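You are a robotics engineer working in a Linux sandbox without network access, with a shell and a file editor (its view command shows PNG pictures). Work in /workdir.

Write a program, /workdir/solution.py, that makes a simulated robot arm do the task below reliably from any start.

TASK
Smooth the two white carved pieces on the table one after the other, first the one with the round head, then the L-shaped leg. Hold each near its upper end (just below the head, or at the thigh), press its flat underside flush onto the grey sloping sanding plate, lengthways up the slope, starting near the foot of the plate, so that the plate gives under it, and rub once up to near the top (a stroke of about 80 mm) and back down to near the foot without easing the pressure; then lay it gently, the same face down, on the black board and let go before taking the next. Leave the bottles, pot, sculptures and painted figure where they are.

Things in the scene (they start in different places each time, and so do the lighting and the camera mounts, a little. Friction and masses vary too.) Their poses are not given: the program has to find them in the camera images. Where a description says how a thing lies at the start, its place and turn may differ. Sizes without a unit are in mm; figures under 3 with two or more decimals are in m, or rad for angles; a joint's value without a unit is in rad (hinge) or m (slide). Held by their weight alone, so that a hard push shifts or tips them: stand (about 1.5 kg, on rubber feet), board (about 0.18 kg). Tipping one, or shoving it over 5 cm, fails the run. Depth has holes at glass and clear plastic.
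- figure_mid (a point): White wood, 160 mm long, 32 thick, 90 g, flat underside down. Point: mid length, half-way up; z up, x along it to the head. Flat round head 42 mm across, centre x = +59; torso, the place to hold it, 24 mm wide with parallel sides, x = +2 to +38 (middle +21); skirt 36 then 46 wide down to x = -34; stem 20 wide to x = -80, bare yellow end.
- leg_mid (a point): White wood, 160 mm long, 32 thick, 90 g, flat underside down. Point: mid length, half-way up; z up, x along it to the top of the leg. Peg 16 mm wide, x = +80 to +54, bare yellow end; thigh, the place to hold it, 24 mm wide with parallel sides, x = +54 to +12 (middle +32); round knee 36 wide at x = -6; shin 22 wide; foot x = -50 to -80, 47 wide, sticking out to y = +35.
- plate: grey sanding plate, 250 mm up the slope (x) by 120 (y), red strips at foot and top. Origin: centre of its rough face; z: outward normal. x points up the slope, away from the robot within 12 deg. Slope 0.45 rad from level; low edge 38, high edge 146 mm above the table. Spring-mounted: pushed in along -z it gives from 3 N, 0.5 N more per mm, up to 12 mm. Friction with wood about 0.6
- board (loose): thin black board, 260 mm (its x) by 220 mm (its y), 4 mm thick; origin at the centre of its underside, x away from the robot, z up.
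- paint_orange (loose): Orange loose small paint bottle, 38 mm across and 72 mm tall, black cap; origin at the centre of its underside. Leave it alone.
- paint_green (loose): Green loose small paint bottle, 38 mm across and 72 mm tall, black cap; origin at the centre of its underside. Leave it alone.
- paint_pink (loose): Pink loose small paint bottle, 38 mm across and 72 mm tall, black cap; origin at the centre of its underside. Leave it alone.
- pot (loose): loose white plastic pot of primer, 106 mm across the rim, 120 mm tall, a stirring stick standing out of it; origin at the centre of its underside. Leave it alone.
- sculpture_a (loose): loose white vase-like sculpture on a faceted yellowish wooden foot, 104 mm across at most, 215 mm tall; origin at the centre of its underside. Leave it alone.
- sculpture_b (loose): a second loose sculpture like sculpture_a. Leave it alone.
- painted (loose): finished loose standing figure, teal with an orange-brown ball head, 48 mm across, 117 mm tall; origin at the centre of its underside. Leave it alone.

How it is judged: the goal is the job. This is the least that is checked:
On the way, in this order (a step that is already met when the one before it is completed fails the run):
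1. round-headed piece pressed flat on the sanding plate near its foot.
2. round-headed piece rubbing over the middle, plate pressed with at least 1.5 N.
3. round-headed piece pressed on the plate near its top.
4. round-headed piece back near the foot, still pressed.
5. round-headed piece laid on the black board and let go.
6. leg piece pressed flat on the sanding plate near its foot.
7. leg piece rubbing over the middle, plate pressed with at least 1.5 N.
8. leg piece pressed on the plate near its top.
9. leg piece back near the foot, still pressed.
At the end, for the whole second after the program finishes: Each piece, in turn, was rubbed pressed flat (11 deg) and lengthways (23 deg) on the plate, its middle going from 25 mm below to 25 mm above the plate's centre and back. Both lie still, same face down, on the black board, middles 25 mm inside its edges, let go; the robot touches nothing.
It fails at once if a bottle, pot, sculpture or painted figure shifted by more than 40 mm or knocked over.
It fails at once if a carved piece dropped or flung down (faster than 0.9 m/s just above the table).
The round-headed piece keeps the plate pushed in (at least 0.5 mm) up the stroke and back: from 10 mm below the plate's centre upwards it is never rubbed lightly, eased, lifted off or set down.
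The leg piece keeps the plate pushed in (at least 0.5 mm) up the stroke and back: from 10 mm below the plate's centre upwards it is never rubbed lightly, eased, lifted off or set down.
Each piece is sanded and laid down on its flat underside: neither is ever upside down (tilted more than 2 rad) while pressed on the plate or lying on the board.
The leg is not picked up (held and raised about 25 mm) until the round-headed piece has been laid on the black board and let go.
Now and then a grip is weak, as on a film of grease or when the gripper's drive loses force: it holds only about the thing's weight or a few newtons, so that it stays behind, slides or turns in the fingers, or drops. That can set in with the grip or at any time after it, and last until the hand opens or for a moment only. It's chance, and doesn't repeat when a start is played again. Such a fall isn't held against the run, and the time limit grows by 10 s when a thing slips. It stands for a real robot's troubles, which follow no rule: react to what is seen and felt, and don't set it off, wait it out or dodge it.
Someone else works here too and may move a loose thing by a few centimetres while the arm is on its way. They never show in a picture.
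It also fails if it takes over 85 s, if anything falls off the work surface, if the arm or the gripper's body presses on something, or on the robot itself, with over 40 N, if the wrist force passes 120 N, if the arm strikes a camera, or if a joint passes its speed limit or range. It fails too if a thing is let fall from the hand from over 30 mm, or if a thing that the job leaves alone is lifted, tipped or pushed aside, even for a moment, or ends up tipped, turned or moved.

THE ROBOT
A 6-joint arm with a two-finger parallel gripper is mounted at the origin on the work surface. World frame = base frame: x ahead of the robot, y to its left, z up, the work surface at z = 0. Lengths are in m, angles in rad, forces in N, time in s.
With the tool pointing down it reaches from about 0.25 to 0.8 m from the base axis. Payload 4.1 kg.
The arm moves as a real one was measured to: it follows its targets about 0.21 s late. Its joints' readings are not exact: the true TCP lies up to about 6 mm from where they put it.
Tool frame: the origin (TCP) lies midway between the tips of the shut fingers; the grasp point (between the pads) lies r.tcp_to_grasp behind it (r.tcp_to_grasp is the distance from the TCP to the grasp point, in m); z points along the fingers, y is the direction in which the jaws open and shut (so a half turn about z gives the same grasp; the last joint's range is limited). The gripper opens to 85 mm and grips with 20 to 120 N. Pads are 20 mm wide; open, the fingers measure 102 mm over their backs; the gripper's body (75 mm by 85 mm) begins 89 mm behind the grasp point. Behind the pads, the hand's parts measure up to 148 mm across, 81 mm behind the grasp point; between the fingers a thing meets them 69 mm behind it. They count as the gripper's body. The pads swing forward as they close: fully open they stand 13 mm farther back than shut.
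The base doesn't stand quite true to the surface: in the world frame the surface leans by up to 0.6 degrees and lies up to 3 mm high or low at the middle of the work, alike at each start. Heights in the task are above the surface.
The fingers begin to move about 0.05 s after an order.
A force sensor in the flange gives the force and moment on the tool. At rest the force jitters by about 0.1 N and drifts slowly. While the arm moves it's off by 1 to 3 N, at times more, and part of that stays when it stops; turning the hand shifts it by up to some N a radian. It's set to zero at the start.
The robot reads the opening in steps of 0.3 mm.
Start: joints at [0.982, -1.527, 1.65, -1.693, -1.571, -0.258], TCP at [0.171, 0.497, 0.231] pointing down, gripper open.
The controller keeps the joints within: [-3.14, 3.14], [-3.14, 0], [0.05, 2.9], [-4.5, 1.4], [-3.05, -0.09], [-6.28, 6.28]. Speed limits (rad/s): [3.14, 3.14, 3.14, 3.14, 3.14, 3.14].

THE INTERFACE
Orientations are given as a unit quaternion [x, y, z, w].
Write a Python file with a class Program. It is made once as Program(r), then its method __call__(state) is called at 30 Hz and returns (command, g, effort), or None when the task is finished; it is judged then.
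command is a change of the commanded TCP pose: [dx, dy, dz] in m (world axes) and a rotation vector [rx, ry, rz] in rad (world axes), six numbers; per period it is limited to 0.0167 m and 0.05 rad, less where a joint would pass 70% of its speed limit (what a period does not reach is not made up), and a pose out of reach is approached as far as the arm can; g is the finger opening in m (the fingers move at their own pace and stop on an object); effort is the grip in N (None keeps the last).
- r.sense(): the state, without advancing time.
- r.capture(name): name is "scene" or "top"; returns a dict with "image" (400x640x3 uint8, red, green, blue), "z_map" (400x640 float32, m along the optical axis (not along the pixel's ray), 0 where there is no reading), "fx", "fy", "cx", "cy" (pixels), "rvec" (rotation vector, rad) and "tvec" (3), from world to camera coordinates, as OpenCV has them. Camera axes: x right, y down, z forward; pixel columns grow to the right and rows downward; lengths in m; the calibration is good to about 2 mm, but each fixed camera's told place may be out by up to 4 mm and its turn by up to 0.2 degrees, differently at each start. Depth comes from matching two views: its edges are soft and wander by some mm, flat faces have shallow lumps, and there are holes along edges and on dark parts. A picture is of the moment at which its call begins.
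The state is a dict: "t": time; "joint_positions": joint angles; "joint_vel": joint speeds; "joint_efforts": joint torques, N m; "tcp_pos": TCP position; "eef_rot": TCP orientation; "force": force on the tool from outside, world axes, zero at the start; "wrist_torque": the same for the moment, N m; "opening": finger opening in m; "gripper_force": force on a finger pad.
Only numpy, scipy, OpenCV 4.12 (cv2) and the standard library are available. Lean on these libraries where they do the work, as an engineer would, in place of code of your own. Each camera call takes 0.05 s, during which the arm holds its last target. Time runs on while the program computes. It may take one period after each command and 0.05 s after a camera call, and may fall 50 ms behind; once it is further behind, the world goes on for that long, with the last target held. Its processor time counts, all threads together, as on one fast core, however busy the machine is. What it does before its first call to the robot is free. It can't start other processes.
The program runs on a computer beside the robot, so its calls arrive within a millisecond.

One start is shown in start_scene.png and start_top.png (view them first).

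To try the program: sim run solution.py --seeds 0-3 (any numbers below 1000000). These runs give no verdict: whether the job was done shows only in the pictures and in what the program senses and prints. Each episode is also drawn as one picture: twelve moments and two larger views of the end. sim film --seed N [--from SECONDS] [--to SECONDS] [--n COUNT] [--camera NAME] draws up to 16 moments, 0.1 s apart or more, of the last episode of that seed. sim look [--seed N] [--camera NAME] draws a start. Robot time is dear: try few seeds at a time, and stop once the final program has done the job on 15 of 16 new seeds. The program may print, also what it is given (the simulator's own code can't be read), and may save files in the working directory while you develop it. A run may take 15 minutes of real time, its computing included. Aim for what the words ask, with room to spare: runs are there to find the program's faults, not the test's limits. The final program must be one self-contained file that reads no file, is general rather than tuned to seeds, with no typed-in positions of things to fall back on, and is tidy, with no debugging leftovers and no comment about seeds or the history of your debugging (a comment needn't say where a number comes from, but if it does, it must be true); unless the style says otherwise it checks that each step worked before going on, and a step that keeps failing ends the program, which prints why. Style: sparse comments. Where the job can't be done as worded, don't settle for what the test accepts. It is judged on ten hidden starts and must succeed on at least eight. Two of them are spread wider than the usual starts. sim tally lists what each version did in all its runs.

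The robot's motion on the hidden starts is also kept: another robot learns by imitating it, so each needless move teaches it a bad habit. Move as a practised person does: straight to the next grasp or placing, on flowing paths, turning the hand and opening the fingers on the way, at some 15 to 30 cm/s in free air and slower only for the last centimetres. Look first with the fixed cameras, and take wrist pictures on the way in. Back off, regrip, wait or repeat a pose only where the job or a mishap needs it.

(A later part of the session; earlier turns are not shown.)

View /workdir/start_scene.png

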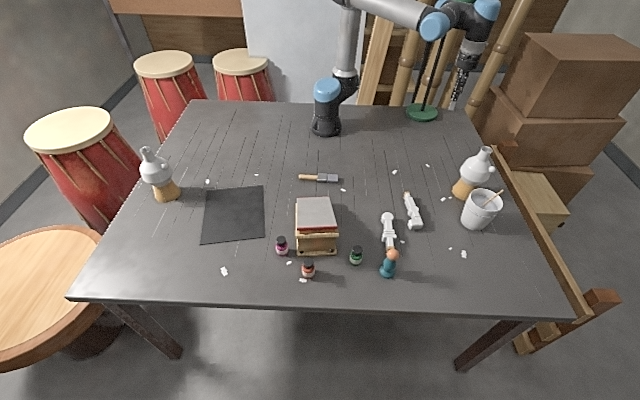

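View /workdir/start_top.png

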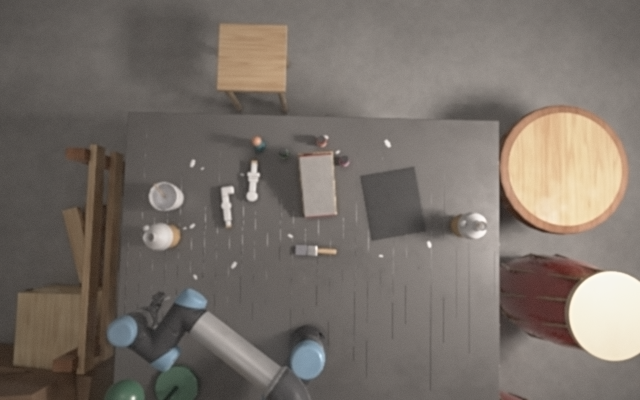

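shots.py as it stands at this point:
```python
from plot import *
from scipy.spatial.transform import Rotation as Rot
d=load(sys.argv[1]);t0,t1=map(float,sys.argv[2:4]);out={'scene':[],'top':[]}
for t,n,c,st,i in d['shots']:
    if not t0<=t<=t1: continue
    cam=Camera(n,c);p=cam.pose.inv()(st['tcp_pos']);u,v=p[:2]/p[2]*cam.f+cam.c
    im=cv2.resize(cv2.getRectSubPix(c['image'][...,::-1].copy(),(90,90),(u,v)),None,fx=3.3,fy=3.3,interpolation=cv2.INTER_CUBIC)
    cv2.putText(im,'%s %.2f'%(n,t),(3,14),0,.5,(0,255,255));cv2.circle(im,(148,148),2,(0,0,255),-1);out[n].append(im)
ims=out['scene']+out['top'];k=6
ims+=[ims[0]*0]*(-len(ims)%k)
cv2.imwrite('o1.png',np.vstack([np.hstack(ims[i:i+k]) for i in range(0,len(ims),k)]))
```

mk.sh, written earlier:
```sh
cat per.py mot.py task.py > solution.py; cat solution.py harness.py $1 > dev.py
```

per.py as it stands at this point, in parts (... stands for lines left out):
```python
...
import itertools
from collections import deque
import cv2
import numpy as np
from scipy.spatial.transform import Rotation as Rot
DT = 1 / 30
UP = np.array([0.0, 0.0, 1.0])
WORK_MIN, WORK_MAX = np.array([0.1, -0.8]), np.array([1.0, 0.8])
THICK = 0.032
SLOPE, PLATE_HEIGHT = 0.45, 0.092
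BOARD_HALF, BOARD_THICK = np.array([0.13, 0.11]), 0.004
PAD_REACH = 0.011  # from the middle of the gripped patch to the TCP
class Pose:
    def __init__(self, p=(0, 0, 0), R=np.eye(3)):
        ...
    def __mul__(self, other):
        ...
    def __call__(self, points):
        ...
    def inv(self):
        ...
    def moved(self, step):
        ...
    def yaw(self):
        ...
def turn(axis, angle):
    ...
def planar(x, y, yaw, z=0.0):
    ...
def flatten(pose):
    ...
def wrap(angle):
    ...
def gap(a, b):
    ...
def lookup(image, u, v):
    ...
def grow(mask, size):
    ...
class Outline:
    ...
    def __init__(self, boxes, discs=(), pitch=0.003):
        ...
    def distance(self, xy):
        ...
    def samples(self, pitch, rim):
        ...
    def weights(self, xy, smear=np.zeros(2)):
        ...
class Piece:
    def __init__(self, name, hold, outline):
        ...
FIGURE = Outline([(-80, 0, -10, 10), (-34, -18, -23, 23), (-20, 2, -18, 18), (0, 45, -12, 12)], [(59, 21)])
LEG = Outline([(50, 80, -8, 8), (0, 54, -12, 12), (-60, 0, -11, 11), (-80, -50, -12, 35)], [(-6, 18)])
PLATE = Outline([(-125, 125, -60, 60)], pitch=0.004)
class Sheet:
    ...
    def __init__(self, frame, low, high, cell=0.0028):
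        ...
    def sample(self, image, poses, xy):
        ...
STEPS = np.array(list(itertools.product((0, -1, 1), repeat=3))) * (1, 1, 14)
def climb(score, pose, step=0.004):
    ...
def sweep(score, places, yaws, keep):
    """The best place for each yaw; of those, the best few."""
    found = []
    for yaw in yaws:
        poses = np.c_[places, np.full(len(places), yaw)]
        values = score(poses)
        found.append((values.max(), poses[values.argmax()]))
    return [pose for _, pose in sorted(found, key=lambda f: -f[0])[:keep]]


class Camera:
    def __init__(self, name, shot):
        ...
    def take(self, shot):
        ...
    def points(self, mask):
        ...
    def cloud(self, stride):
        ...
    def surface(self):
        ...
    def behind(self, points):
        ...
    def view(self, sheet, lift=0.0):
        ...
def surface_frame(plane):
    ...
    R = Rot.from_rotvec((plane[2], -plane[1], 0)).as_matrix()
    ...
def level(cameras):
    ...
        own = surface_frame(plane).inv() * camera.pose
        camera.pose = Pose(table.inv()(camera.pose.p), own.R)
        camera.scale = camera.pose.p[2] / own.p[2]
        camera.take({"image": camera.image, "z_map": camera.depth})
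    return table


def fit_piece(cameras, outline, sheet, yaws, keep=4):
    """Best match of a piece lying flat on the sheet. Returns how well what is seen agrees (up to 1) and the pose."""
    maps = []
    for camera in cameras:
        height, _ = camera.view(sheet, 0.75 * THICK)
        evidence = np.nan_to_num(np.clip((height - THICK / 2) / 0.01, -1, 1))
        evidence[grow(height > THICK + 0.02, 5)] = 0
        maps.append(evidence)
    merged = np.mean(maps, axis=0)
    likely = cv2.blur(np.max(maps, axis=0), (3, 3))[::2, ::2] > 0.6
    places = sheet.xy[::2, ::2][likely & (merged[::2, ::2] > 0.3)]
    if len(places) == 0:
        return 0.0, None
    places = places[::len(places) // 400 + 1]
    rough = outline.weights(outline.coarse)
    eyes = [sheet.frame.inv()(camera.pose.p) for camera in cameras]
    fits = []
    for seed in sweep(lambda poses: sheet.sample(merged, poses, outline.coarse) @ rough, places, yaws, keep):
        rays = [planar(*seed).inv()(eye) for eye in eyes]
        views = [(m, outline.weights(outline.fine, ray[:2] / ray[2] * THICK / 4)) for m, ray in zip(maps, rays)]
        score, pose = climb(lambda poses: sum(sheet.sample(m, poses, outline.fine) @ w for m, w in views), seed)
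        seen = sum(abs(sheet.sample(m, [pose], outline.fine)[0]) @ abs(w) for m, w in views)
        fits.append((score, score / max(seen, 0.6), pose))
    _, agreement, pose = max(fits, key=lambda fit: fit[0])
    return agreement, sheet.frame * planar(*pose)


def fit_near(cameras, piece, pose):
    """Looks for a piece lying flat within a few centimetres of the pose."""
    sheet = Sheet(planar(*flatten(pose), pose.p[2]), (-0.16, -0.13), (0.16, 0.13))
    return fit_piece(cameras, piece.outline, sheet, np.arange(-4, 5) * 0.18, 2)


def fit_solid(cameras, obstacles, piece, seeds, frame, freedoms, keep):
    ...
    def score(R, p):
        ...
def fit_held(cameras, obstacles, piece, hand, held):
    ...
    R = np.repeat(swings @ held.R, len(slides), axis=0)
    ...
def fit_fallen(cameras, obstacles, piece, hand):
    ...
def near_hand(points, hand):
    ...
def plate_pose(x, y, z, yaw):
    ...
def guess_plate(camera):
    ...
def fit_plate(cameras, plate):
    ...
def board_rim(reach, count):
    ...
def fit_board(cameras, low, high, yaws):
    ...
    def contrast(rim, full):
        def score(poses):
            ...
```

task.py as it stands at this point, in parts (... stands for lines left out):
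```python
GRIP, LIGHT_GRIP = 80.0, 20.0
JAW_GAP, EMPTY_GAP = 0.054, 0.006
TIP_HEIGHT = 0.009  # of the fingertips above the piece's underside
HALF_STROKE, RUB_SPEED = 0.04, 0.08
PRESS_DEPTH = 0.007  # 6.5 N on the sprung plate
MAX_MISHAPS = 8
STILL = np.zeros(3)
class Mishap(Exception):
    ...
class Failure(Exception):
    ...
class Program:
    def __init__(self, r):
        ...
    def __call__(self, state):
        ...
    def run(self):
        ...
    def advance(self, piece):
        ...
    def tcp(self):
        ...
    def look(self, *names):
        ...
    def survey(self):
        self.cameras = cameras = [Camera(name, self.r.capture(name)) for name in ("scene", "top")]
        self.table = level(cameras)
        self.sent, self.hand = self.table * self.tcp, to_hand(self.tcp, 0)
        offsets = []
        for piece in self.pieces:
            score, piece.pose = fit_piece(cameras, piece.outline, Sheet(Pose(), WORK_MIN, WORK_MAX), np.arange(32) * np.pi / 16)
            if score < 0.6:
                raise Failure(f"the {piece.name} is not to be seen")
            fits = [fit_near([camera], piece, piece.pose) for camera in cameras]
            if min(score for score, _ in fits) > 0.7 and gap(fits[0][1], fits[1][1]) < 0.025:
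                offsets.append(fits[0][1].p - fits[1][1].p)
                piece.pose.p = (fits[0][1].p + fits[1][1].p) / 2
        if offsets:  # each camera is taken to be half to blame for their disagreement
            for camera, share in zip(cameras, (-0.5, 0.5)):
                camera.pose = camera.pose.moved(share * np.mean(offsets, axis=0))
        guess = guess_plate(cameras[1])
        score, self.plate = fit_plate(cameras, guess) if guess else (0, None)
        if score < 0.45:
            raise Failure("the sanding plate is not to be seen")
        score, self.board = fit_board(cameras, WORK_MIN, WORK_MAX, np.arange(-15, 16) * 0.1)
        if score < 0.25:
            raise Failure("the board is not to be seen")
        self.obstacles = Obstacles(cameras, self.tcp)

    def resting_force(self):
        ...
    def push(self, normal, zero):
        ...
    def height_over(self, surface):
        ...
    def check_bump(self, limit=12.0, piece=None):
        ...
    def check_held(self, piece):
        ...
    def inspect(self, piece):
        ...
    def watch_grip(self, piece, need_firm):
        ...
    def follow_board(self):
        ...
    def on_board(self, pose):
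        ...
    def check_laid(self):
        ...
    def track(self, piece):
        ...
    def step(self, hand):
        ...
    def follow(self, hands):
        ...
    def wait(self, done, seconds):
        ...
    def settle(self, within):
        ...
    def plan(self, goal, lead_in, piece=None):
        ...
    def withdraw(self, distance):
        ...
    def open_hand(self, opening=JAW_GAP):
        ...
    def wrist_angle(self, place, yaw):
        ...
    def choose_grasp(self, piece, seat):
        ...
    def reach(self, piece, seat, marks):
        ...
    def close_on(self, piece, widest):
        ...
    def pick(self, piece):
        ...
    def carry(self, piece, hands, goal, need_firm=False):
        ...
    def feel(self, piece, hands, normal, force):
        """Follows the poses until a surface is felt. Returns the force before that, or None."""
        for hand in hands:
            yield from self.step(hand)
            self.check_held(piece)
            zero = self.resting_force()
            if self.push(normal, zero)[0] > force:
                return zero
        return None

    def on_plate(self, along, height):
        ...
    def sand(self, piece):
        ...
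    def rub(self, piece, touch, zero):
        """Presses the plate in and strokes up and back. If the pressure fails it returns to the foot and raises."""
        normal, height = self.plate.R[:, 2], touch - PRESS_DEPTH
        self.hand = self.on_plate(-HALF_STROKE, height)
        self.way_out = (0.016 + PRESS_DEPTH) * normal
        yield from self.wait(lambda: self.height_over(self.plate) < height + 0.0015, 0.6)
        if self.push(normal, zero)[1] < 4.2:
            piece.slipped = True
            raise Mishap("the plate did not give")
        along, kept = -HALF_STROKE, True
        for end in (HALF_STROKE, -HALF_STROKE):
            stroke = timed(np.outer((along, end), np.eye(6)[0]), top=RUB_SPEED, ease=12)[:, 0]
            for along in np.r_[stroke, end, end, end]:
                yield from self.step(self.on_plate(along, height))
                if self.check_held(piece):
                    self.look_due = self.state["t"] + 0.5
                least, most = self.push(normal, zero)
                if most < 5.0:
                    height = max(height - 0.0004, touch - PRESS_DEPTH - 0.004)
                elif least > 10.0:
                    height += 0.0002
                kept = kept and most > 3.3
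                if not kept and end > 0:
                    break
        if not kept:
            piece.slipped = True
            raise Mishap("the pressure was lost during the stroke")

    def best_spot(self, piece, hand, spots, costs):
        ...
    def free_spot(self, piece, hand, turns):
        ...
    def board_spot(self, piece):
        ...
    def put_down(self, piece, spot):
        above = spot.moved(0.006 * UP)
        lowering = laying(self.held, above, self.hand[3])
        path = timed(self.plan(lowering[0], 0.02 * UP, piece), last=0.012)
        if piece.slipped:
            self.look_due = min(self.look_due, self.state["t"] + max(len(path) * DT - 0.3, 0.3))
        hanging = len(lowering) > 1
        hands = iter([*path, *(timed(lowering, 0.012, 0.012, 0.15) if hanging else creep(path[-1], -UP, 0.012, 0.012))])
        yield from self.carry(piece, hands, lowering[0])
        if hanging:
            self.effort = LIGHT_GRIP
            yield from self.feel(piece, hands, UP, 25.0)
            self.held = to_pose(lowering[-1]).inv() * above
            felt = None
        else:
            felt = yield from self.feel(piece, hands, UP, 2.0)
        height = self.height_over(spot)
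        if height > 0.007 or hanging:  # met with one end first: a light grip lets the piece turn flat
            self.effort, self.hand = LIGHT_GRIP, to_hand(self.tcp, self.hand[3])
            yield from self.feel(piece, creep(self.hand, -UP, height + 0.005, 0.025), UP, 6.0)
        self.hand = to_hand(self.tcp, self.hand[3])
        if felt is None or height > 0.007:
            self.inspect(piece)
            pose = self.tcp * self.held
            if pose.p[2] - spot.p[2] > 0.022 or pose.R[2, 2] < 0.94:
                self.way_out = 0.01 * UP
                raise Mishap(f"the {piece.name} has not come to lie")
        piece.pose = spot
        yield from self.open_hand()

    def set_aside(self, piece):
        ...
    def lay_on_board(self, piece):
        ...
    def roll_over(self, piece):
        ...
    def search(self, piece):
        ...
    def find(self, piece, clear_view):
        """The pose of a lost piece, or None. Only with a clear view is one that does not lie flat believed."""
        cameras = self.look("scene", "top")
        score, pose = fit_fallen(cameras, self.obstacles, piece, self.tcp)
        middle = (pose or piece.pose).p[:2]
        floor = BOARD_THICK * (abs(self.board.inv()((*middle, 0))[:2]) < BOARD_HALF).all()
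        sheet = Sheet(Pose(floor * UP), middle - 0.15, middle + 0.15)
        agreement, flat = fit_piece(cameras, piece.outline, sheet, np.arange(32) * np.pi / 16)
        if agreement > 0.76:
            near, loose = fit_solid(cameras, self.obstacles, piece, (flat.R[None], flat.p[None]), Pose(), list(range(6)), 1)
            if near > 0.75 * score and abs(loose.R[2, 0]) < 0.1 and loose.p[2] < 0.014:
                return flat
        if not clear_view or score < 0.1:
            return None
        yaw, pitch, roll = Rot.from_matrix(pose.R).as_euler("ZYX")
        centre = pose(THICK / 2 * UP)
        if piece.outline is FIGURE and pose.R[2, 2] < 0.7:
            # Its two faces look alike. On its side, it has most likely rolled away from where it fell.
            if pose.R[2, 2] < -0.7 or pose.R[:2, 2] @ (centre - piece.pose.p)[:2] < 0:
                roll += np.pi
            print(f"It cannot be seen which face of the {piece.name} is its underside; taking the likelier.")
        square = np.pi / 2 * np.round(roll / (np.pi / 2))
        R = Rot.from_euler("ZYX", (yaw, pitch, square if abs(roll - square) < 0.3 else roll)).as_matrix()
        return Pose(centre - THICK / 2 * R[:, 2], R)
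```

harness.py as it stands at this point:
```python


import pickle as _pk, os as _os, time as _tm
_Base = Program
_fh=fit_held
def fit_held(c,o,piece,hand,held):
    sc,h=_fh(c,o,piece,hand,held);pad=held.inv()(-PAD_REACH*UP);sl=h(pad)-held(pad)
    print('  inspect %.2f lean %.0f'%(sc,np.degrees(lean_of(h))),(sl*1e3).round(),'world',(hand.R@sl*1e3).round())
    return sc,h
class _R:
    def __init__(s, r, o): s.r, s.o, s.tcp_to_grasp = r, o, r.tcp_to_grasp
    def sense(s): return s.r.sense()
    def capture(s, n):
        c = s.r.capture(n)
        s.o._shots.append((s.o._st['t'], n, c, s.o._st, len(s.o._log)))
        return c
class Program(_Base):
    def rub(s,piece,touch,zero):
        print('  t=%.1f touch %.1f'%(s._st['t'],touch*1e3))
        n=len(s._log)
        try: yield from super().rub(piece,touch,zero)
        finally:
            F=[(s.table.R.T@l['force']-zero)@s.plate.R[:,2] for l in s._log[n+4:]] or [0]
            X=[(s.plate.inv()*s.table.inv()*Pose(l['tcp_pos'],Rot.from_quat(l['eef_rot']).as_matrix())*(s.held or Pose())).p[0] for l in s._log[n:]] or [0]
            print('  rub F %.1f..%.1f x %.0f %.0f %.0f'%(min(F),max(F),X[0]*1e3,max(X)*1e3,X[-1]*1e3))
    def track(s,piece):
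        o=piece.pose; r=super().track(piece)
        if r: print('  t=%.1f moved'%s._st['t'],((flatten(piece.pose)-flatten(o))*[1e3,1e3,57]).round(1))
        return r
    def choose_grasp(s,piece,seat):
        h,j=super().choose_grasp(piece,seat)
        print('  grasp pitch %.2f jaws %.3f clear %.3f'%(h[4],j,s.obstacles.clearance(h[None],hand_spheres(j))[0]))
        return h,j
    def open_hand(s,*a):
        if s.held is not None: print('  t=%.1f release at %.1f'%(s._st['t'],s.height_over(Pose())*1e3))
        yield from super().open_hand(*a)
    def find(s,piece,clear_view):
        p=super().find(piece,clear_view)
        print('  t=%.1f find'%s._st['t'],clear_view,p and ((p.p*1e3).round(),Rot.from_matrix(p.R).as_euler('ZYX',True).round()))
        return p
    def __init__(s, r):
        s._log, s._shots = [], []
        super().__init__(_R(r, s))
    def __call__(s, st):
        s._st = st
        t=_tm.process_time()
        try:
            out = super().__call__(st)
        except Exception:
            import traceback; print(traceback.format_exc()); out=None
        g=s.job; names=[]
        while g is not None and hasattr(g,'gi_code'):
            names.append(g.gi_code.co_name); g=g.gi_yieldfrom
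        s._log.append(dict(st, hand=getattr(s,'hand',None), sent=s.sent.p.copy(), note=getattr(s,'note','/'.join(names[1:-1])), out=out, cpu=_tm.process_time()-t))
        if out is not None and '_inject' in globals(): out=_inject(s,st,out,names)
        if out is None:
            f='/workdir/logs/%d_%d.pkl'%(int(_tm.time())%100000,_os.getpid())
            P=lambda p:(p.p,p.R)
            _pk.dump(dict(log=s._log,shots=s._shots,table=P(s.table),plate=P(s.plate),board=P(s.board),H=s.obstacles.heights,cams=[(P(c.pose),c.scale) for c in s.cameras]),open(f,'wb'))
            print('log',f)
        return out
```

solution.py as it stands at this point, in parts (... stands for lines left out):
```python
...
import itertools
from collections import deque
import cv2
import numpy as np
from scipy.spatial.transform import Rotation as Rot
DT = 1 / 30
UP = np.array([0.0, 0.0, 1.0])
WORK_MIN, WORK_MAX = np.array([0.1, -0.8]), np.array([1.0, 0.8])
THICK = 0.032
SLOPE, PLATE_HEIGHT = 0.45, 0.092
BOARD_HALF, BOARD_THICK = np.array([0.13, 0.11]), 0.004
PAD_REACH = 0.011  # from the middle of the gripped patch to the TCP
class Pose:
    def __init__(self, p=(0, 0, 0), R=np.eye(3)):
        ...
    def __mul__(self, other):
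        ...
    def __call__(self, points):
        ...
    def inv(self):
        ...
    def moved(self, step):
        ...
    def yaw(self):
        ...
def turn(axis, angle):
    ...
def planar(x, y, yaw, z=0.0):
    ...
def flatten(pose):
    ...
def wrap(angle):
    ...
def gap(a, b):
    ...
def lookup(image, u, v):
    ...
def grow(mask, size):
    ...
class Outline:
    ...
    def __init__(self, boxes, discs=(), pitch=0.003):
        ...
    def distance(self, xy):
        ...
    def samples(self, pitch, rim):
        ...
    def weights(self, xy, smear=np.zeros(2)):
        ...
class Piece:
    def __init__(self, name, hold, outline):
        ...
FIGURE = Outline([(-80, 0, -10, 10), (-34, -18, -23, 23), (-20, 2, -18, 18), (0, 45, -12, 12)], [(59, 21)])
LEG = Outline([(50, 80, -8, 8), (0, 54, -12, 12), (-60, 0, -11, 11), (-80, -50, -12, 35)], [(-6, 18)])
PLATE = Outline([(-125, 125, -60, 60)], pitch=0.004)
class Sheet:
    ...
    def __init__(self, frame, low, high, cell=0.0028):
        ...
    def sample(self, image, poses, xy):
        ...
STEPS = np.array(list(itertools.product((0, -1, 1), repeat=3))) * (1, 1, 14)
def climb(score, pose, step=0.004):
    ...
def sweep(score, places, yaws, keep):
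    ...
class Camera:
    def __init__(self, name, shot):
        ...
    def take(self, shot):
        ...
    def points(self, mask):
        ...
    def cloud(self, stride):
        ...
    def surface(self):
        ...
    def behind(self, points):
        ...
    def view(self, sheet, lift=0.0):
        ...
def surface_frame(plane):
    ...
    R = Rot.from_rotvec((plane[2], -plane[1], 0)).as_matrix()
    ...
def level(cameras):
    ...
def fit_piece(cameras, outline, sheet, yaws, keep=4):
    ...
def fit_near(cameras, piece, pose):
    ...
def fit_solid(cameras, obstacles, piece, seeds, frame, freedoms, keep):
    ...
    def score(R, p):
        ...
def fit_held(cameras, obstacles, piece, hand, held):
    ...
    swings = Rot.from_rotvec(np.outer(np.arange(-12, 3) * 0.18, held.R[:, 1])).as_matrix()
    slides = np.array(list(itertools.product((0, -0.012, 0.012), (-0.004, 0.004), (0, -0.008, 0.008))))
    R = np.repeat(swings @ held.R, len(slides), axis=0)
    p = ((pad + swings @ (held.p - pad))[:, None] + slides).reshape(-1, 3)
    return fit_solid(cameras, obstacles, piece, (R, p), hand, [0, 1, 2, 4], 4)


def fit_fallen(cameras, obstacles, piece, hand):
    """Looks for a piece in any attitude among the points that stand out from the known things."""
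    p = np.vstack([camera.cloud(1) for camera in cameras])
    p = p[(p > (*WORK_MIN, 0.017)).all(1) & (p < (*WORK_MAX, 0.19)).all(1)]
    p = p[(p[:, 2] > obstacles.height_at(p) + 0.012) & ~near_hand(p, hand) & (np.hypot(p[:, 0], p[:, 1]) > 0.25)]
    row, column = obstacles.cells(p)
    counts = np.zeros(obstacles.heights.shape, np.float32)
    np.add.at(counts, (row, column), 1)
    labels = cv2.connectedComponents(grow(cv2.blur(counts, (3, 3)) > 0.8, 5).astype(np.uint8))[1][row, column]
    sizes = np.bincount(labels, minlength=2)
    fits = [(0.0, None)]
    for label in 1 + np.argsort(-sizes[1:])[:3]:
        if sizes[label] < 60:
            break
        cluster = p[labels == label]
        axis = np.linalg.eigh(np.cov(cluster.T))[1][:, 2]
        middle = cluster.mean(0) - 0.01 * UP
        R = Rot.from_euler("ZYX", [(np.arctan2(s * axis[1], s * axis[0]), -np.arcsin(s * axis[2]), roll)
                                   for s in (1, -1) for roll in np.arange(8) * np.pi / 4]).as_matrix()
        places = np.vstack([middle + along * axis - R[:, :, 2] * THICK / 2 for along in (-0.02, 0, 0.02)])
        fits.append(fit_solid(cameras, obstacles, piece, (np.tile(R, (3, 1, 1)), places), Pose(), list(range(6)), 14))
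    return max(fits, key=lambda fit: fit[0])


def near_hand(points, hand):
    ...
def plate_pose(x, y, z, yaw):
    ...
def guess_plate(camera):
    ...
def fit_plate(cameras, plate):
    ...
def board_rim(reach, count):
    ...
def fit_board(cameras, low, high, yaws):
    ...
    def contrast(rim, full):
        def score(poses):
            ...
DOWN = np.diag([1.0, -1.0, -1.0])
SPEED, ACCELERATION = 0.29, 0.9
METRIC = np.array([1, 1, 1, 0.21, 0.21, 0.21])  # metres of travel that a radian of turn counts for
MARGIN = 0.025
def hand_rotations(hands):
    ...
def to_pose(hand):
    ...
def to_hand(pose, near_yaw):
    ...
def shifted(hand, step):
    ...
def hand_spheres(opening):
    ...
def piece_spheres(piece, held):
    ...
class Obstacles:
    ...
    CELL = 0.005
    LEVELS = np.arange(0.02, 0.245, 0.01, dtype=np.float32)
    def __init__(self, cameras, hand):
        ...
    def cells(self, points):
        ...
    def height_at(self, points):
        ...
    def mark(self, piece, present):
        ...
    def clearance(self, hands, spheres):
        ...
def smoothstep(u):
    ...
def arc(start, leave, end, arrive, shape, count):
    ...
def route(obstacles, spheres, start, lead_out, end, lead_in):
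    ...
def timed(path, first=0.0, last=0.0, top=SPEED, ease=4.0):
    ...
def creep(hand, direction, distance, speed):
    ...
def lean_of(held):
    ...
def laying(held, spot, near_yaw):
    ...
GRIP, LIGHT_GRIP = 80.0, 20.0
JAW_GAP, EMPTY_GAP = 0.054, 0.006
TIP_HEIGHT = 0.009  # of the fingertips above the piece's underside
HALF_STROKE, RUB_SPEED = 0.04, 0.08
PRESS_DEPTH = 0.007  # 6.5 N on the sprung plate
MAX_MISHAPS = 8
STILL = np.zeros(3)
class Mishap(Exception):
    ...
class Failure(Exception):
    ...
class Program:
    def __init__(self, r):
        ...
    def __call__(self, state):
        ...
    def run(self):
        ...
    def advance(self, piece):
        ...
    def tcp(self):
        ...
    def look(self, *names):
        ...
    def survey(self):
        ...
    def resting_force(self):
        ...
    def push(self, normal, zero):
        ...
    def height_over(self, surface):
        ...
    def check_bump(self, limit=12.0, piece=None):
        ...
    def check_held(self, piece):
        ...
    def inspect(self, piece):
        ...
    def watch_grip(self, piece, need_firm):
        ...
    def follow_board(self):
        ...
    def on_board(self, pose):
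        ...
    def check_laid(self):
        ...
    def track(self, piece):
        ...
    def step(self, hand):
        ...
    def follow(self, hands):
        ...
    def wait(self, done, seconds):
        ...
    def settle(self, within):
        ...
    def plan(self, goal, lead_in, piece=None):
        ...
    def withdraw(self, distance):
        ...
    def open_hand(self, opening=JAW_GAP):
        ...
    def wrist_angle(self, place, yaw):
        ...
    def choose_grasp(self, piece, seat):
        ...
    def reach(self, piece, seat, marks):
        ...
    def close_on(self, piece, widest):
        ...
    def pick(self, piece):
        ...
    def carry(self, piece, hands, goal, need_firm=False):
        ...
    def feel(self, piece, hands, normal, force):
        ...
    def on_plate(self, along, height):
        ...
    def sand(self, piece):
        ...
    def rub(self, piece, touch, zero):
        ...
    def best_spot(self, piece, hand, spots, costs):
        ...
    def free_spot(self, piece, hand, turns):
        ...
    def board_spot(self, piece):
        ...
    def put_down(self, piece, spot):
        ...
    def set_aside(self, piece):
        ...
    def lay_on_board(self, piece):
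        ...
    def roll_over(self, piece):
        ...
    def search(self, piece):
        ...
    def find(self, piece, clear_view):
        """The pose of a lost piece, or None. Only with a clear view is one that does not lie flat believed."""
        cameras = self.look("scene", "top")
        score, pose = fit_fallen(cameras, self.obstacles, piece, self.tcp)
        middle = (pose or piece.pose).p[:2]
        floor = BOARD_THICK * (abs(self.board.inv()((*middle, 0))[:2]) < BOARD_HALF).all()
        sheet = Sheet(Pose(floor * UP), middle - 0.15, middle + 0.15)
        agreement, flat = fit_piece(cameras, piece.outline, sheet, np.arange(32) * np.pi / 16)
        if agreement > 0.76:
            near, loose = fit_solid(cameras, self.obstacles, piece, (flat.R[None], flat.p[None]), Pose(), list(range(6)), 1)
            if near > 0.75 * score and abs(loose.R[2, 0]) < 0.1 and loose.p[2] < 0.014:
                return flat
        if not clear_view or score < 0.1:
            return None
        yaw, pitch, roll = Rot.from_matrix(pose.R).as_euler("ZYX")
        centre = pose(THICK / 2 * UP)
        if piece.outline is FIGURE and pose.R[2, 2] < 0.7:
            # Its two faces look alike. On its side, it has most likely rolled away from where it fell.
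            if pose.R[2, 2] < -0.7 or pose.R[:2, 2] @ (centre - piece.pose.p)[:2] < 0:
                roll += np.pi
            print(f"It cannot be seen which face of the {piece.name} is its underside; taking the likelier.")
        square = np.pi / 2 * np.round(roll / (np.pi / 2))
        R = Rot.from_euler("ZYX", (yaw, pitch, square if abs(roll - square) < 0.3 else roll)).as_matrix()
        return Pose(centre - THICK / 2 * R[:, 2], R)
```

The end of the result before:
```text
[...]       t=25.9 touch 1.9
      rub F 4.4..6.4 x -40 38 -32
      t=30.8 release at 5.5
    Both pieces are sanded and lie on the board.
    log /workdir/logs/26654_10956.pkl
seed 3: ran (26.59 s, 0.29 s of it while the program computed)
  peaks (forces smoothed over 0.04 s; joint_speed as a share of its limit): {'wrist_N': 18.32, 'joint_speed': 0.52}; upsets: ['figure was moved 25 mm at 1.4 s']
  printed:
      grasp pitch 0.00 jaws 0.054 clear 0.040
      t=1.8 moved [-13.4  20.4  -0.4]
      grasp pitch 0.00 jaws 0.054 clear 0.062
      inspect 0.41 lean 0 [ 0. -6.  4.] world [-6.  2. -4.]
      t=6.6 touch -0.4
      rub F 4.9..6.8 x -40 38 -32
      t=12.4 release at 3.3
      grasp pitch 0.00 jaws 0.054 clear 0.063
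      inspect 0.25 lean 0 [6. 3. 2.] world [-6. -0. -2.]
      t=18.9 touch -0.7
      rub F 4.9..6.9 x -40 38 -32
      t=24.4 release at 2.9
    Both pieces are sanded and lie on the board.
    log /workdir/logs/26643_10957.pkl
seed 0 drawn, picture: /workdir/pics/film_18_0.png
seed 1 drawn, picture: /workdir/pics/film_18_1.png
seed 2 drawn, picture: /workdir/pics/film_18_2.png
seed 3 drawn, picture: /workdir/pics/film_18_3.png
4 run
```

```bash
cd /workdir; python3 plot.py logs/26654_10956.pkl 0 33 o2.png; cat > t5.py <<'E'
import sys,time,pickle
exec(open('solution.py').read())
np.set_printoptions(precision=1,suppress=True,linewidth=170)
class FR:
    def __init__(s,shots): s.q=list(shots)
    def capture(s,n):
        t,nn,c,st,i=s.q.pop(0);assert nn==n;return c
def setup(f):
    d=pickle.load(open(f,'rb'));P=Program(FR(d['shots']));P.state=d['shots'][0][3];P.survey();return d,P
if __name__=='__main__':
    d,P=setup(sys.argv[1]);T=float(sys.argv[2]);piece=P.pieces[int(sys.argv[3])]
    for p in P.pieces[:int(sys.argv[3])+1]:P.obstacles.mark(p,False)
    sh=[x for x in d['shots'] if abs(x[0]-T)<.06];print([x[:2] for x in sh])
    P.r.q=sh;P.state=sh[0][3]
    for n in ('fit_fallen','fit_piece','fit_solid'):
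        def w(*a,f=globals()[n],n=n):
            r=f(*a);print(n,round(r[0],3),r[1] and (r[1].p*1e3,Rot.from_matrix(r[1].R).as_euler('ZYX',True)));return r
        globals()[n]=w
    print(P.find(piece,True))
E
python3 t5.py logs/26654_10956.pkl 5.2 0; python3 t5.py logs/26654_10956.pkl 7.0 0; python3 shots.py logs/26654_10956.pkl 3 8
```

View /workdir/o2.png

View /workdir/o1.png

```text
[(5.2417, 'scene'), (5.2417, 'top')]
fit_solid 0.222 (array([517.9, 301.2,  30.5]), array([-138.3,    0.5, -176.4]))
fit_fallen 0.222 (array([517.9, 301.2,  30.5]), array([-138.3,    0.5, -176.4]))
fit_piece 0.762 (array([527.3, 302.4,   0. ]), array([47.,  0.,  0.]))
fit_solid 0.101 (array([522.3, 306.6,   0. ]), array([47.7,  2.1, -2. ]))
It cannot be seen which face of the round-headed piece is its underside; taking the likelier.
<__main__.Pose object at 0x7f3b446c44d0>
[(7.05, 'scene'), (7.05, 'top')]
fit_solid 0.326 (array([520.4, 304.4,  -2.1]), array([-137.6,    1.8,  -10.5]))
fit_fallen 0.326 (array([520.4, 304.4,  -2.1]), array([-137.6,    1.8,  -10.5]))
fit_piece 0.966 (array([523.1, 300.5,   0. ]), array([-137.,    0.,    0.]))
fit_solid 0.327 (array([522.7, 299.9,  -1.8]), array([-137.6,    0.6,    3.5]))
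<__main__.Pose object at 0x7fde1b1b5b50>
```

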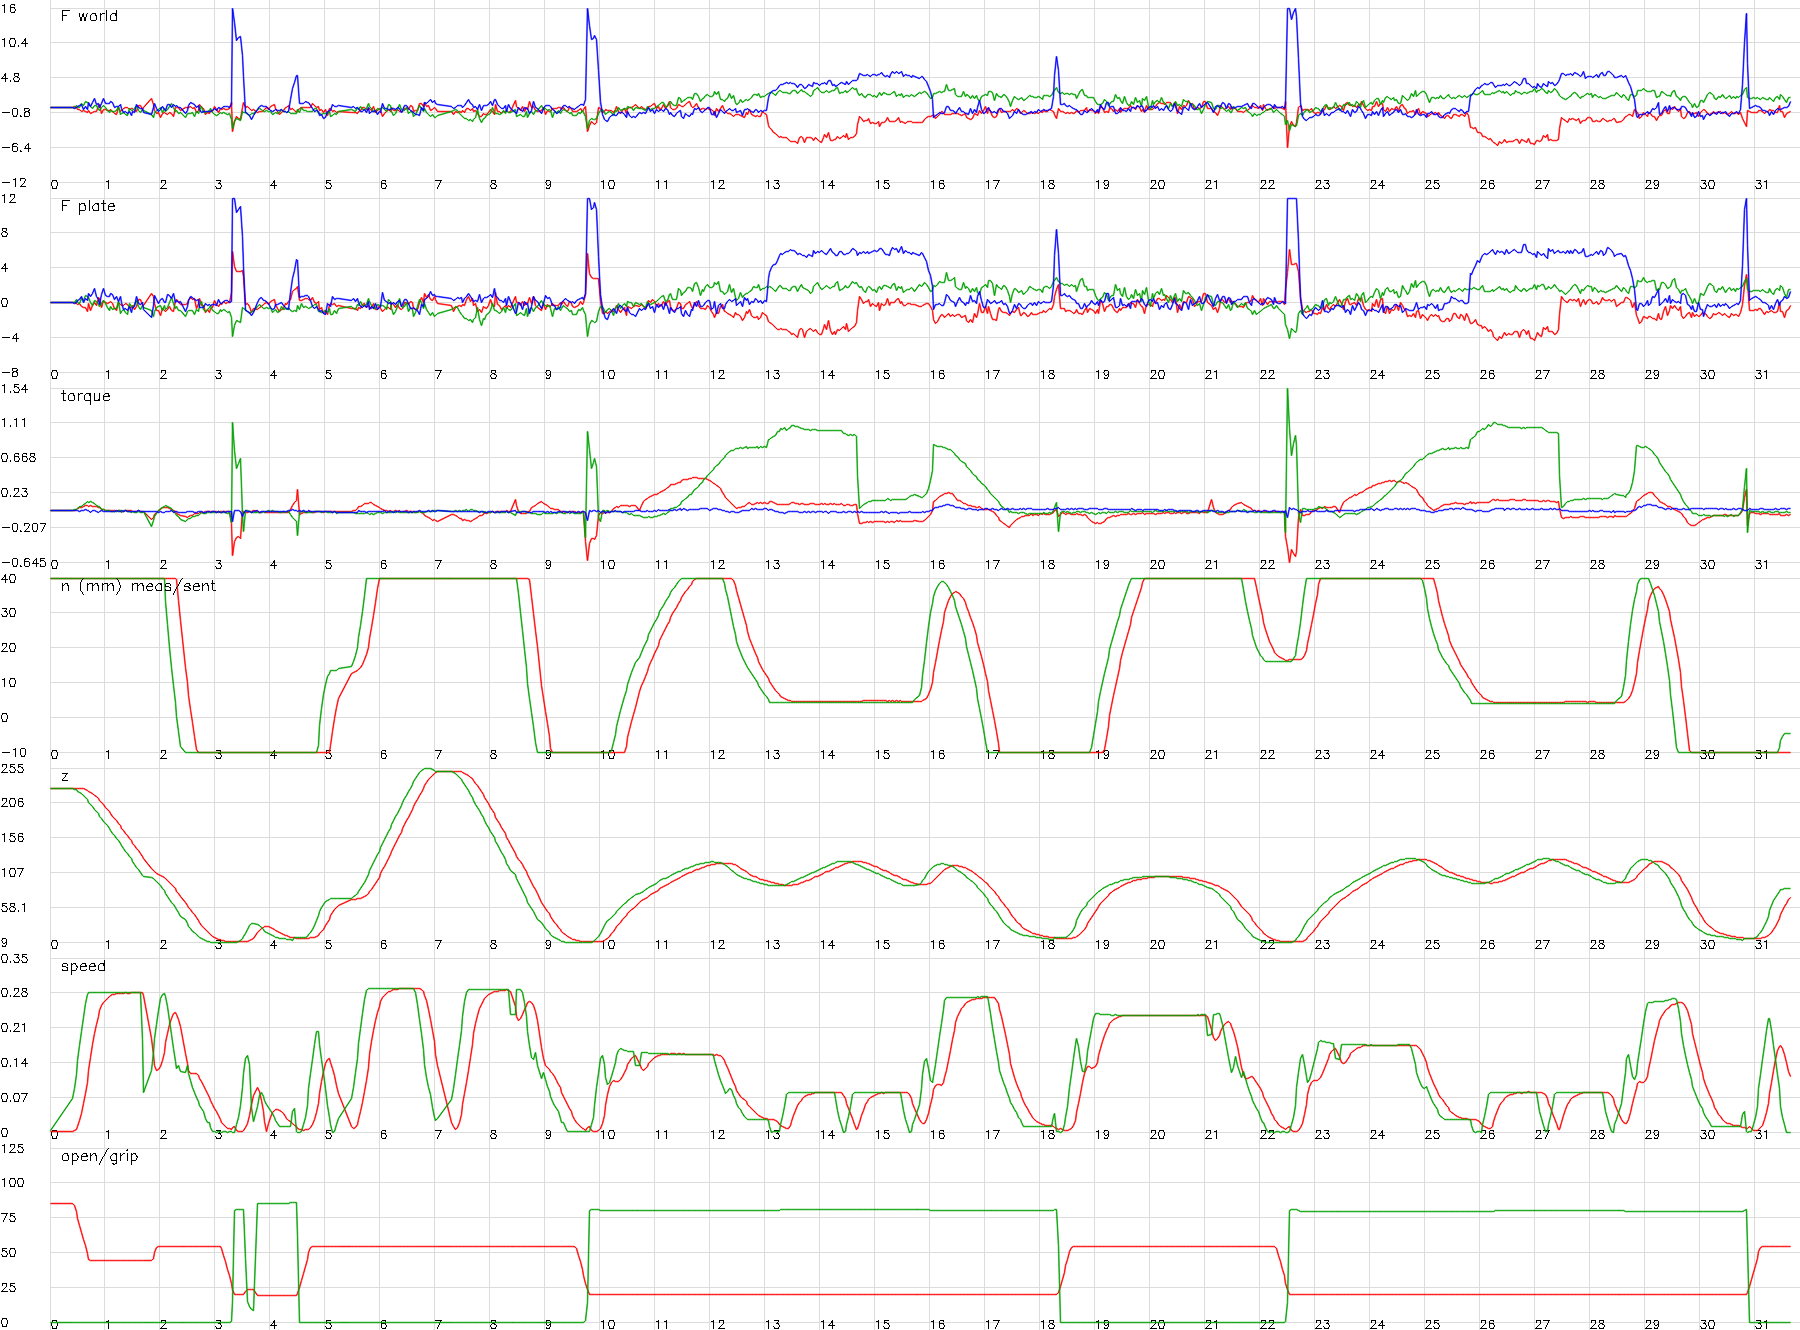

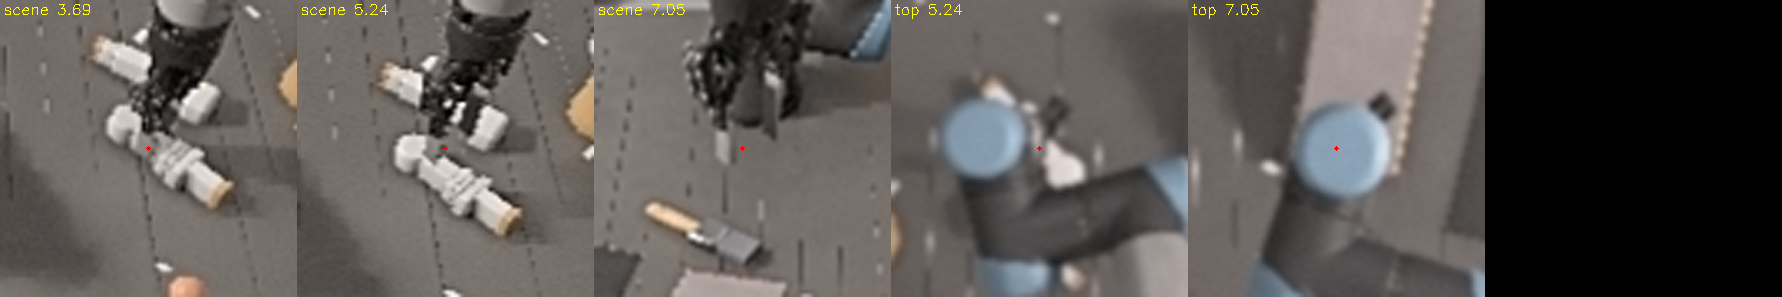

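```bash
cd /workdir; python3 - <<'E'
s=open('per.py').read()
s=s.replace('''    """The best place for each yaw; of those, the best few."""
    found = []''','''    """The best place for each yaw; of those, the best few that differ from each other."""
    found, kept = [], []''')
s=s.replace('''    return [pose for _, pose in sorted(found, key=lambda f: -f[0])[:keep]]
''','''    for _, pose in sorted(found, key=lambda f: -f[0]):
        if all(np.hypot(*(pose - other)[:2]) > 0.03 or abs(wrap(pose[2] - other[2])) > 0.3 for other in kept):
            kept.append(pose)
            if len(kept) == keep:
                break
    return kept
''')
s=s.replace("def fit_piece(cameras, outline, sheet, yaws, keep=4):","def fit_piece(cameras, outline, sheet, yaws, keep, radius=np.inf):")
s=s.replace('''    """Best match of a piece lying flat on the sheet. Returns how well what is seen agrees (up to 1) and the pose."""''','''    """Best match of a piece lying flat within the radius of the sheet's origin. Returns how well what is seen
    agrees with it (up to 1) and its pose."""''')
s=s.replace('''    if len(places) == 0:
        return 0.0, None
''','''    places = places[np.hypot(*places.T) < radius]
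    if len(places) == 0:
        return 0.0, None
''')
s=s.replace("np.arange(-4, 5) * 0.18, 2)","np.arange(-4, 5) * 0.18, 2, 0.075)")
open('per.py','w').write(s)
s=open('task.py').read()
s=s.replace("""            score, piece.pose = fit_piece(cameras, piece.outline, Sheet(Pose(), WORK_MIN, WORK_MAX), np.arange(32) * np.pi / 16)
""","""            score, piece.pose = fit_piece(cameras, piece.outline, sheet, np.arange(32) * np.pi / 16, 5)
""").replace("        offsets = []\n","        sheet, offsets = Sheet(Pose(), WORK_MIN, WORK_MAX), []\n")
a=s.index("        middle = (pose or piece.pose).p[:2]");b=s.index("        if agreement > 0.76:")
s=s[:a]+'''        x, y, yaw = flatten(pose or piece.pose)
        floor = BOARD_THICK * (abs(self.board.inv()((x, y, 0))[:2]) < BOARD_HALF).all()
        agreement, flat = max((fit_near(cameras, piece, planar(x, y, yaw + half_turn, floor)) for half_turn in (0, np.pi)),
                              key=lambda fit: fit[0])
'''+s[b:].replace("agreement > 0.76","agreement > 0.8")
s=s.replace("""            if self.push(normal, zero)[0] > force:
""","""            least, most = self.push(normal, zero)
            if least > force or most > force + 1.5:
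""")
s=s.replace("last=0.012)","last=0.01)").replace("timed(lowering, 0.012, 0.012, 0.15)","timed(lowering, 0.01, 0.01, 0.15)").replace("-UP, 0.012, 0.012)","-UP, 0.012, 0.01)")
open('task.py','w').write(s)
s=open('harness.py').read()
s=s.replace("    def find(s,","""    def check_laid(s):
        for p in s.pieces:
            if p.laid:
                sc,q=fit_near(s.cameras[:1],p,p.pose)
                print('  laid %.2f'%sc,q and (flatten(p.pose.inv()*q)*[1e3,1e3,57]).round(1),'on board',q and (s.board.inv()(q.p)[:2]*1e3).round(),'from yaw %.2f'%p.yaw0)
        super().check_laid()
    def close_on(s,piece,w):
        piece.yaw0=piece.pose.yaw
        yield from super().close_on(piece,w)
    def find(s,""")
open('harness.py','w').write(s)
E
sh mk.sh; python3 t5.py logs/26654_10956.pkl 5.2 0; sim run dev.py --seeds 4-11 | grep -v drawn
```

```text
[(5.2417, 'scene'), (5.2417, 'top')]
fit_solid 0.22 (array([517.6, 301.4,  30.5]), array([-137.5,    0.6, -175.4]))
fit_fallen 0.22 (array([517.6, 301.4,  30.5]), array([-137.5,    0.6, -175.4]))
fit_piece 0.478 (array([561.5, 333.6,   0. ]), array([-138.9,    0. ,    0. ]))
fit_piece 0.755 (array([527.1, 302.2,   0. ]), array([48.,  0.,  0.]))
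It cannot be seen which face of the round-headed piece is its underside; taking the likelier.
<__main__.Pose object at 0x7fe07fb57050>
seed 4: ran (27.93 s, 0.28 s of it while the program computed)
  peaks (forces smoothed over 0.04 s; joint_speed as a share of its limit): {'wrist_N': 11.63, 'joint_speed': 0.37}
  printed:
      grasp pitch 0.00 jaws 0.054 clear 0.018
      inspect 0.26 lean 6 [-1. -2. -2.] world [-1. -2.  2.]
      t=6.7 touch -2.9
      rub F 4.8..6.8 x -40 38 -32
      t=12.1 release at 5.2
      grasp pitch 0.00 jaws 0.054 clear 0.041
      laid 0.96 [1.6 4.3 0.3] on board [  2. -56.] from yaw -0.90
      inspect 0.35 lean 0 [-4. -7.  3.] world [-4. -7. -3.]
      t=20.5 touch -1.5
      rub F 4.8..6.5 x -40 38 -32
      t=25.8 release at 6.1
      laid 0.81 [5.  3.4 1.6] on board [  5. -57.] from yaw -0.90
      laid 0.55 [45.   5.4  9.1] on board [85. 65.] from yaw 2.34
    Both pieces are sanded and lie on the board.
    log /workdir/logs/26728_16164.pkl
seed 5: ran (24.62 s, 0.28 s of it while the program computed)
  peaks (forces smoothed over 0.04 s; joint_speed as a share of its limit): {'wrist_N': 10.61, 'joint_speed': 0.34}
  printed:
      grasp pitch 0.00 jaws 0.054 clear 0.121
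      inspect 0.37 lean 1 [ 1. -7.  3.] world [-6.  4. -3.]
      t=6.2 touch -0.4
      rub F 4.8..6.3 x -40 38 -32
      t=11.7 release at 4.1
      grasp pitch 0.00 jaws 0.054 clear 0.036
      laid 0.97 [0.3 6.4 1.6] on board [  0. -39.] from yaw 1.23
      inspect 0.17 lean 5 [-4.  2.  0.] world [-4.  0. -1.]
      t=17.4 touch -0.7
      rub F 5.0..6.9 x -40 38 -32
      t=22.4 release at 4.7
      laid 0.96 [3.1 5.9 2.2] on board [  3. -39.] from yaw 1.23
      laid 0.98 [ 2.   4.4 -0. ] on board [ 2. 64.] from yaw -0.62
    Both pieces are sanded and lie on the board.
    log /workdir/logs/26725_16163.pkl
seed 6: ran (33.81 s, 0.51 s of it while the program computed)
  peaks (forces smoothed over 0.04 s; joint_speed as a share of its limit): {'wrist_N': 11.83, 'joint_speed': 0.47}
  printed:
      grasp pitch 0.00 jaws 0.054 clear 0.024
      inspect 0.45 lean -0 [ 1. -6.  4.] world [-5.  3. -4.]
      t=6.4 touch -0.4
      rub F 4.6..6.5 x -40 38 -32
      t=12.2 release at 3.1
      grasp pitch 0.00 jaws 0.054 clear 0.137
      laid 0.98 [-4.8  4.9 -0.8] on board [ -5. -40.] from yaw -2.16
      inspect 0.41 lean 1 [2. 4. 3.] world [-5.  1. -3.]
      inspect 0.38 lean -6 [2. 5. 3.] world [-4.  2. -3.]
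      inspect 0.28 lean -4 [-3.  4.  0.] world [3. 4. 1.]
    19.1 s: the leg met the plate +10 mm from where it should.
      inspect 0.26 lean -7 [-8.  3. -9.] world [7. 3. 9.]
    20.3 s: the leg shifted in the fingers.
      inspect 0.20 lean 6 [ 1.  2. -1.] world [-0.  2.  1.]
    20.7 s: the leg shifted in the fingers.
      inspect 0.26 lean 2 [4. 2. 2.] world [-4.  2. -2.]
      inspect 0.27 lean 2 [3. 2. 1.] world [-3.  2. -2.]
      t=21.6 release at 16.5
      t=22.4 find False (array([556., 160.,   0.]), array([0., 0., 0.]))
      grasp pitch 0.00 jaws 0.054 clear 0.027
      laid 0.97 [-4.8  4.4 -0.4] on board [ -5. -41.] from yaw -2.16
      inspect 0.28 lean 1 [-12.  -0.   1.] world [12. -0.  1.]
      t=26.1 touch -0.7
      rub F 5.1..7.0 x -40 38 -32
      t=31.6 release at 3.7
      laid 0.97 [-3.2  5.4 -1.6] on board [ -3. -40.] from yaw -2.16
      laid 0.98 [ 5.5  5.4 -2.8] on board [ 6. 50.] from yaw 0.00
    Both pieces are sanded and lie on the board.
    log /workdir/logs/26736_16162.pkl
seed 7: ran (27.53 s, 0.28 s of it while the program computed)
  peaks (forces smoothed over 0.04 s; joint_speed as a share of its limit): {'wrist_N': 9.36, 'joint_speed': 0.55}
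  printed:
      grasp pitch 0.00 jaws 0.054 clear 0.071
      inspect 0.41 lean 0 [ 1. -6.  3.] world [-4.  4. -3.]
      t=7.1 touch -0.3
      rub F 4.7..6.5 x -40 38 -32
      t=12.7 release at 5.1
      grasp pitch 0.00 jaws 0.054 clear 0.059
      laid 0.98 [-11.8   6.9  -1.2] on board [-12. -38.] from yaw -2.45
      inspect 0.39 lean 0 [4. 5. 3.] world [-6.  2. -3.]
      t=19.9 touch -0.7
      rub F 5.0..6.6 x -40 38 -32
      t=25.4 release at 4.5
      laid 0.98 [ 0.4 -0.2  1.6] on board [-11. -38.] from yaw -2.45
      laid 0.96 [3.4 4.9 1.2] on board [ 3. 65.] from yaw 0.75
    Both pieces are sanded and lie on the board.
    log /workdir/logs/26727_16166.pkl
seed 8: ran (28.54 s, 0.28 s of it while the program computed)
  peaks (forces smoothed over 0.04 s; joint_speed as a share of its limit): {'wrist_N': 15.5, 'joint_speed': 0.58}; upsets: ['figure was moved 16 mm at 1.5 s']
  printed:
      grasp pitch 0.00 jaws 0.054 clear 0.068
      t=2.0 moved [ 7.8 13.7  1.6]
      grasp pitch 0.00 jaws 0.054 clear 0.052
      inspect 0.44 lean 0 [-5.  1.  2.] world [-3. -4. -2.]
      t=7.1 touch 1.4
      rub F 4.4..6.5 x -40 38 -32
      t=12.6 release at 4.4
      grasp pitch 0.00 jaws 0.054 clear 0.138
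      laid 0.98 [0.8 6.9 0.4] on board [  1. -38.] from yaw -2.62
      inspect 0.44 lean 1 [ 1. -1.  4.] world [-0.  1. -4.]
      t=21.1 touch 1.8
      rub F 4.4..6.3 x -40 38 -32
      t=26.4 release at 4.7
      laid 0.96 [1.6 5.9 1.8] on board [  2. -39.] from yaw -2.62
      laid 0.98 [-1.   4.4 -0.4] on board [-1. 49.] from yaw -2.73
    Both pieces are sanded and lie on the board.
    log /workdir/logs/26755_17860.pkl
seed 9: ran (27.29 s, 0.26 s of it while the program computed)
  peaks (forces smoothed over 0.04 s; joint_speed as a share of its limit): {'wrist_N': 13.55, 'joint_speed': 0.42}; upsets: ['figure was moved 22 mm at 1.7 s']
  printed:
      grasp pitch -0.35 jaws 0.054 clear 0.020
      t=2.1 moved [-19.6 -11.8  -1.9]
      grasp pitch -0.35 jaws 0.054 clear 0.018
      inspect 0.39 lean -21 [ 2. -7.  2.] world [-6.  5. -1.]
      t=7.0 touch 0.5
      rub F 4.7..6.4 x -40 38 -32
      t=12.7 release at 5.8
      grasp pitch 0.00 jaws 0.054 clear 0.098
      laid 0.99 [ 3.4  9.5 -1.2] on board [ 23. -36.] from yaw -2.03
      inspect 0.32 lean 0 [6. 5. 4.] world [-7.  1. -4.]
      t=19.8 touch 1.1
      rub F 4.5..6.2 x -40 38 -32
      t=25.1 release at 5.7
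      laid 0.97 [ 3.5  8.  -0.8] on board [ 24. -37.] from yaw -2.03
      laid 0.96 [5.  9.5 0. ] on board [25. 69.] from yaw 0.65
    Both pieces are sanded and lie on the board.
    log /workdir/logs/26759_18032.pkl
seed 10: ran (19.95 s, 0.48 s of it while the program computed)
  peaks (forces smoothed over 0.04 s; joint_speed as a share of its limit): {'wrist_N': 8.28, 'joint_speed': 0.36}
  printed:
      grasp pitch 0.00 jaws 0.054 clear 0.091
      inspect 0.37 lean 1 [1. 3. 1.] world [-0.  3. -1.]
      t=6.2 touch 0.5
      rub F 4.7..7.3 x -40 38 -32
      t=11.9 release at 5.7
      grasp pitch 0.00 jaws 0.054 clear 0.112
    14.4 s: the leg is no longer where it lay.
      t=14.7 find False None
      t=16.3 find True None
      t=18.4 find True None
    Stopped: the leg is not to be found.
    log /workdir/logs/26750_18180.pkl
seed 11: ran (31.27 s, 0.57 s of it while the program computed)
  peaks (forces smoothed over 0.04 s; joint_speed as a share of its limit): {'wrist_N': 10.11, 'joint_speed': 0.58}
  printed:
      grasp pitch 0.00 jaws 0.054 clear 0.069
      inspect 0.25 lean -0 [ 2. -7.  4.] world [-6. -2. -4.]
      t=6.7 touch -2.9
      rub F 4.5..6.5 x -40 38 -32
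      t=12.3 release at 4.4
      grasp pitch 0.00 jaws 0.054 clear 0.065
      laid 0.98 [ 0.3  5.4 -1.6] on board [-40. -55.] from yaw -1.21
      inspect 0.48 lean 0 [  1. -10.   2.] world [-8.  6. -2.]
      t=20.7 touch -3.3
      rub F 5.1..6.4 x -40 38 -32
      t=26.3 release at 4.7
      laid 0.44 [68.6  9.1 23.5] on board [ 29. -51.] from yaw -1.21
      laid 0.98 [-12.9   5.4  -3.6] on board [ 7. 65.] from yaw -2.24
    27.1 s: the round-headed piece is not seen where it was laid.
      t=27.2 find False None
      t=29.0 find True (array([ 505., -403.,    4.]), array([-12.,   0.,   0.]))
      laid 0.95 [ 0.8  1.3 -2. ] on board [-39. -54.] from yaw -1.21
      laid 0.98 [-12.8   4.4  -2.4] on board [ 7. 64.] from yaw -2.24
    Both pieces are sanded and lie on the board.
    log /workdir/logs/26772_19352.pkl
8 run
```

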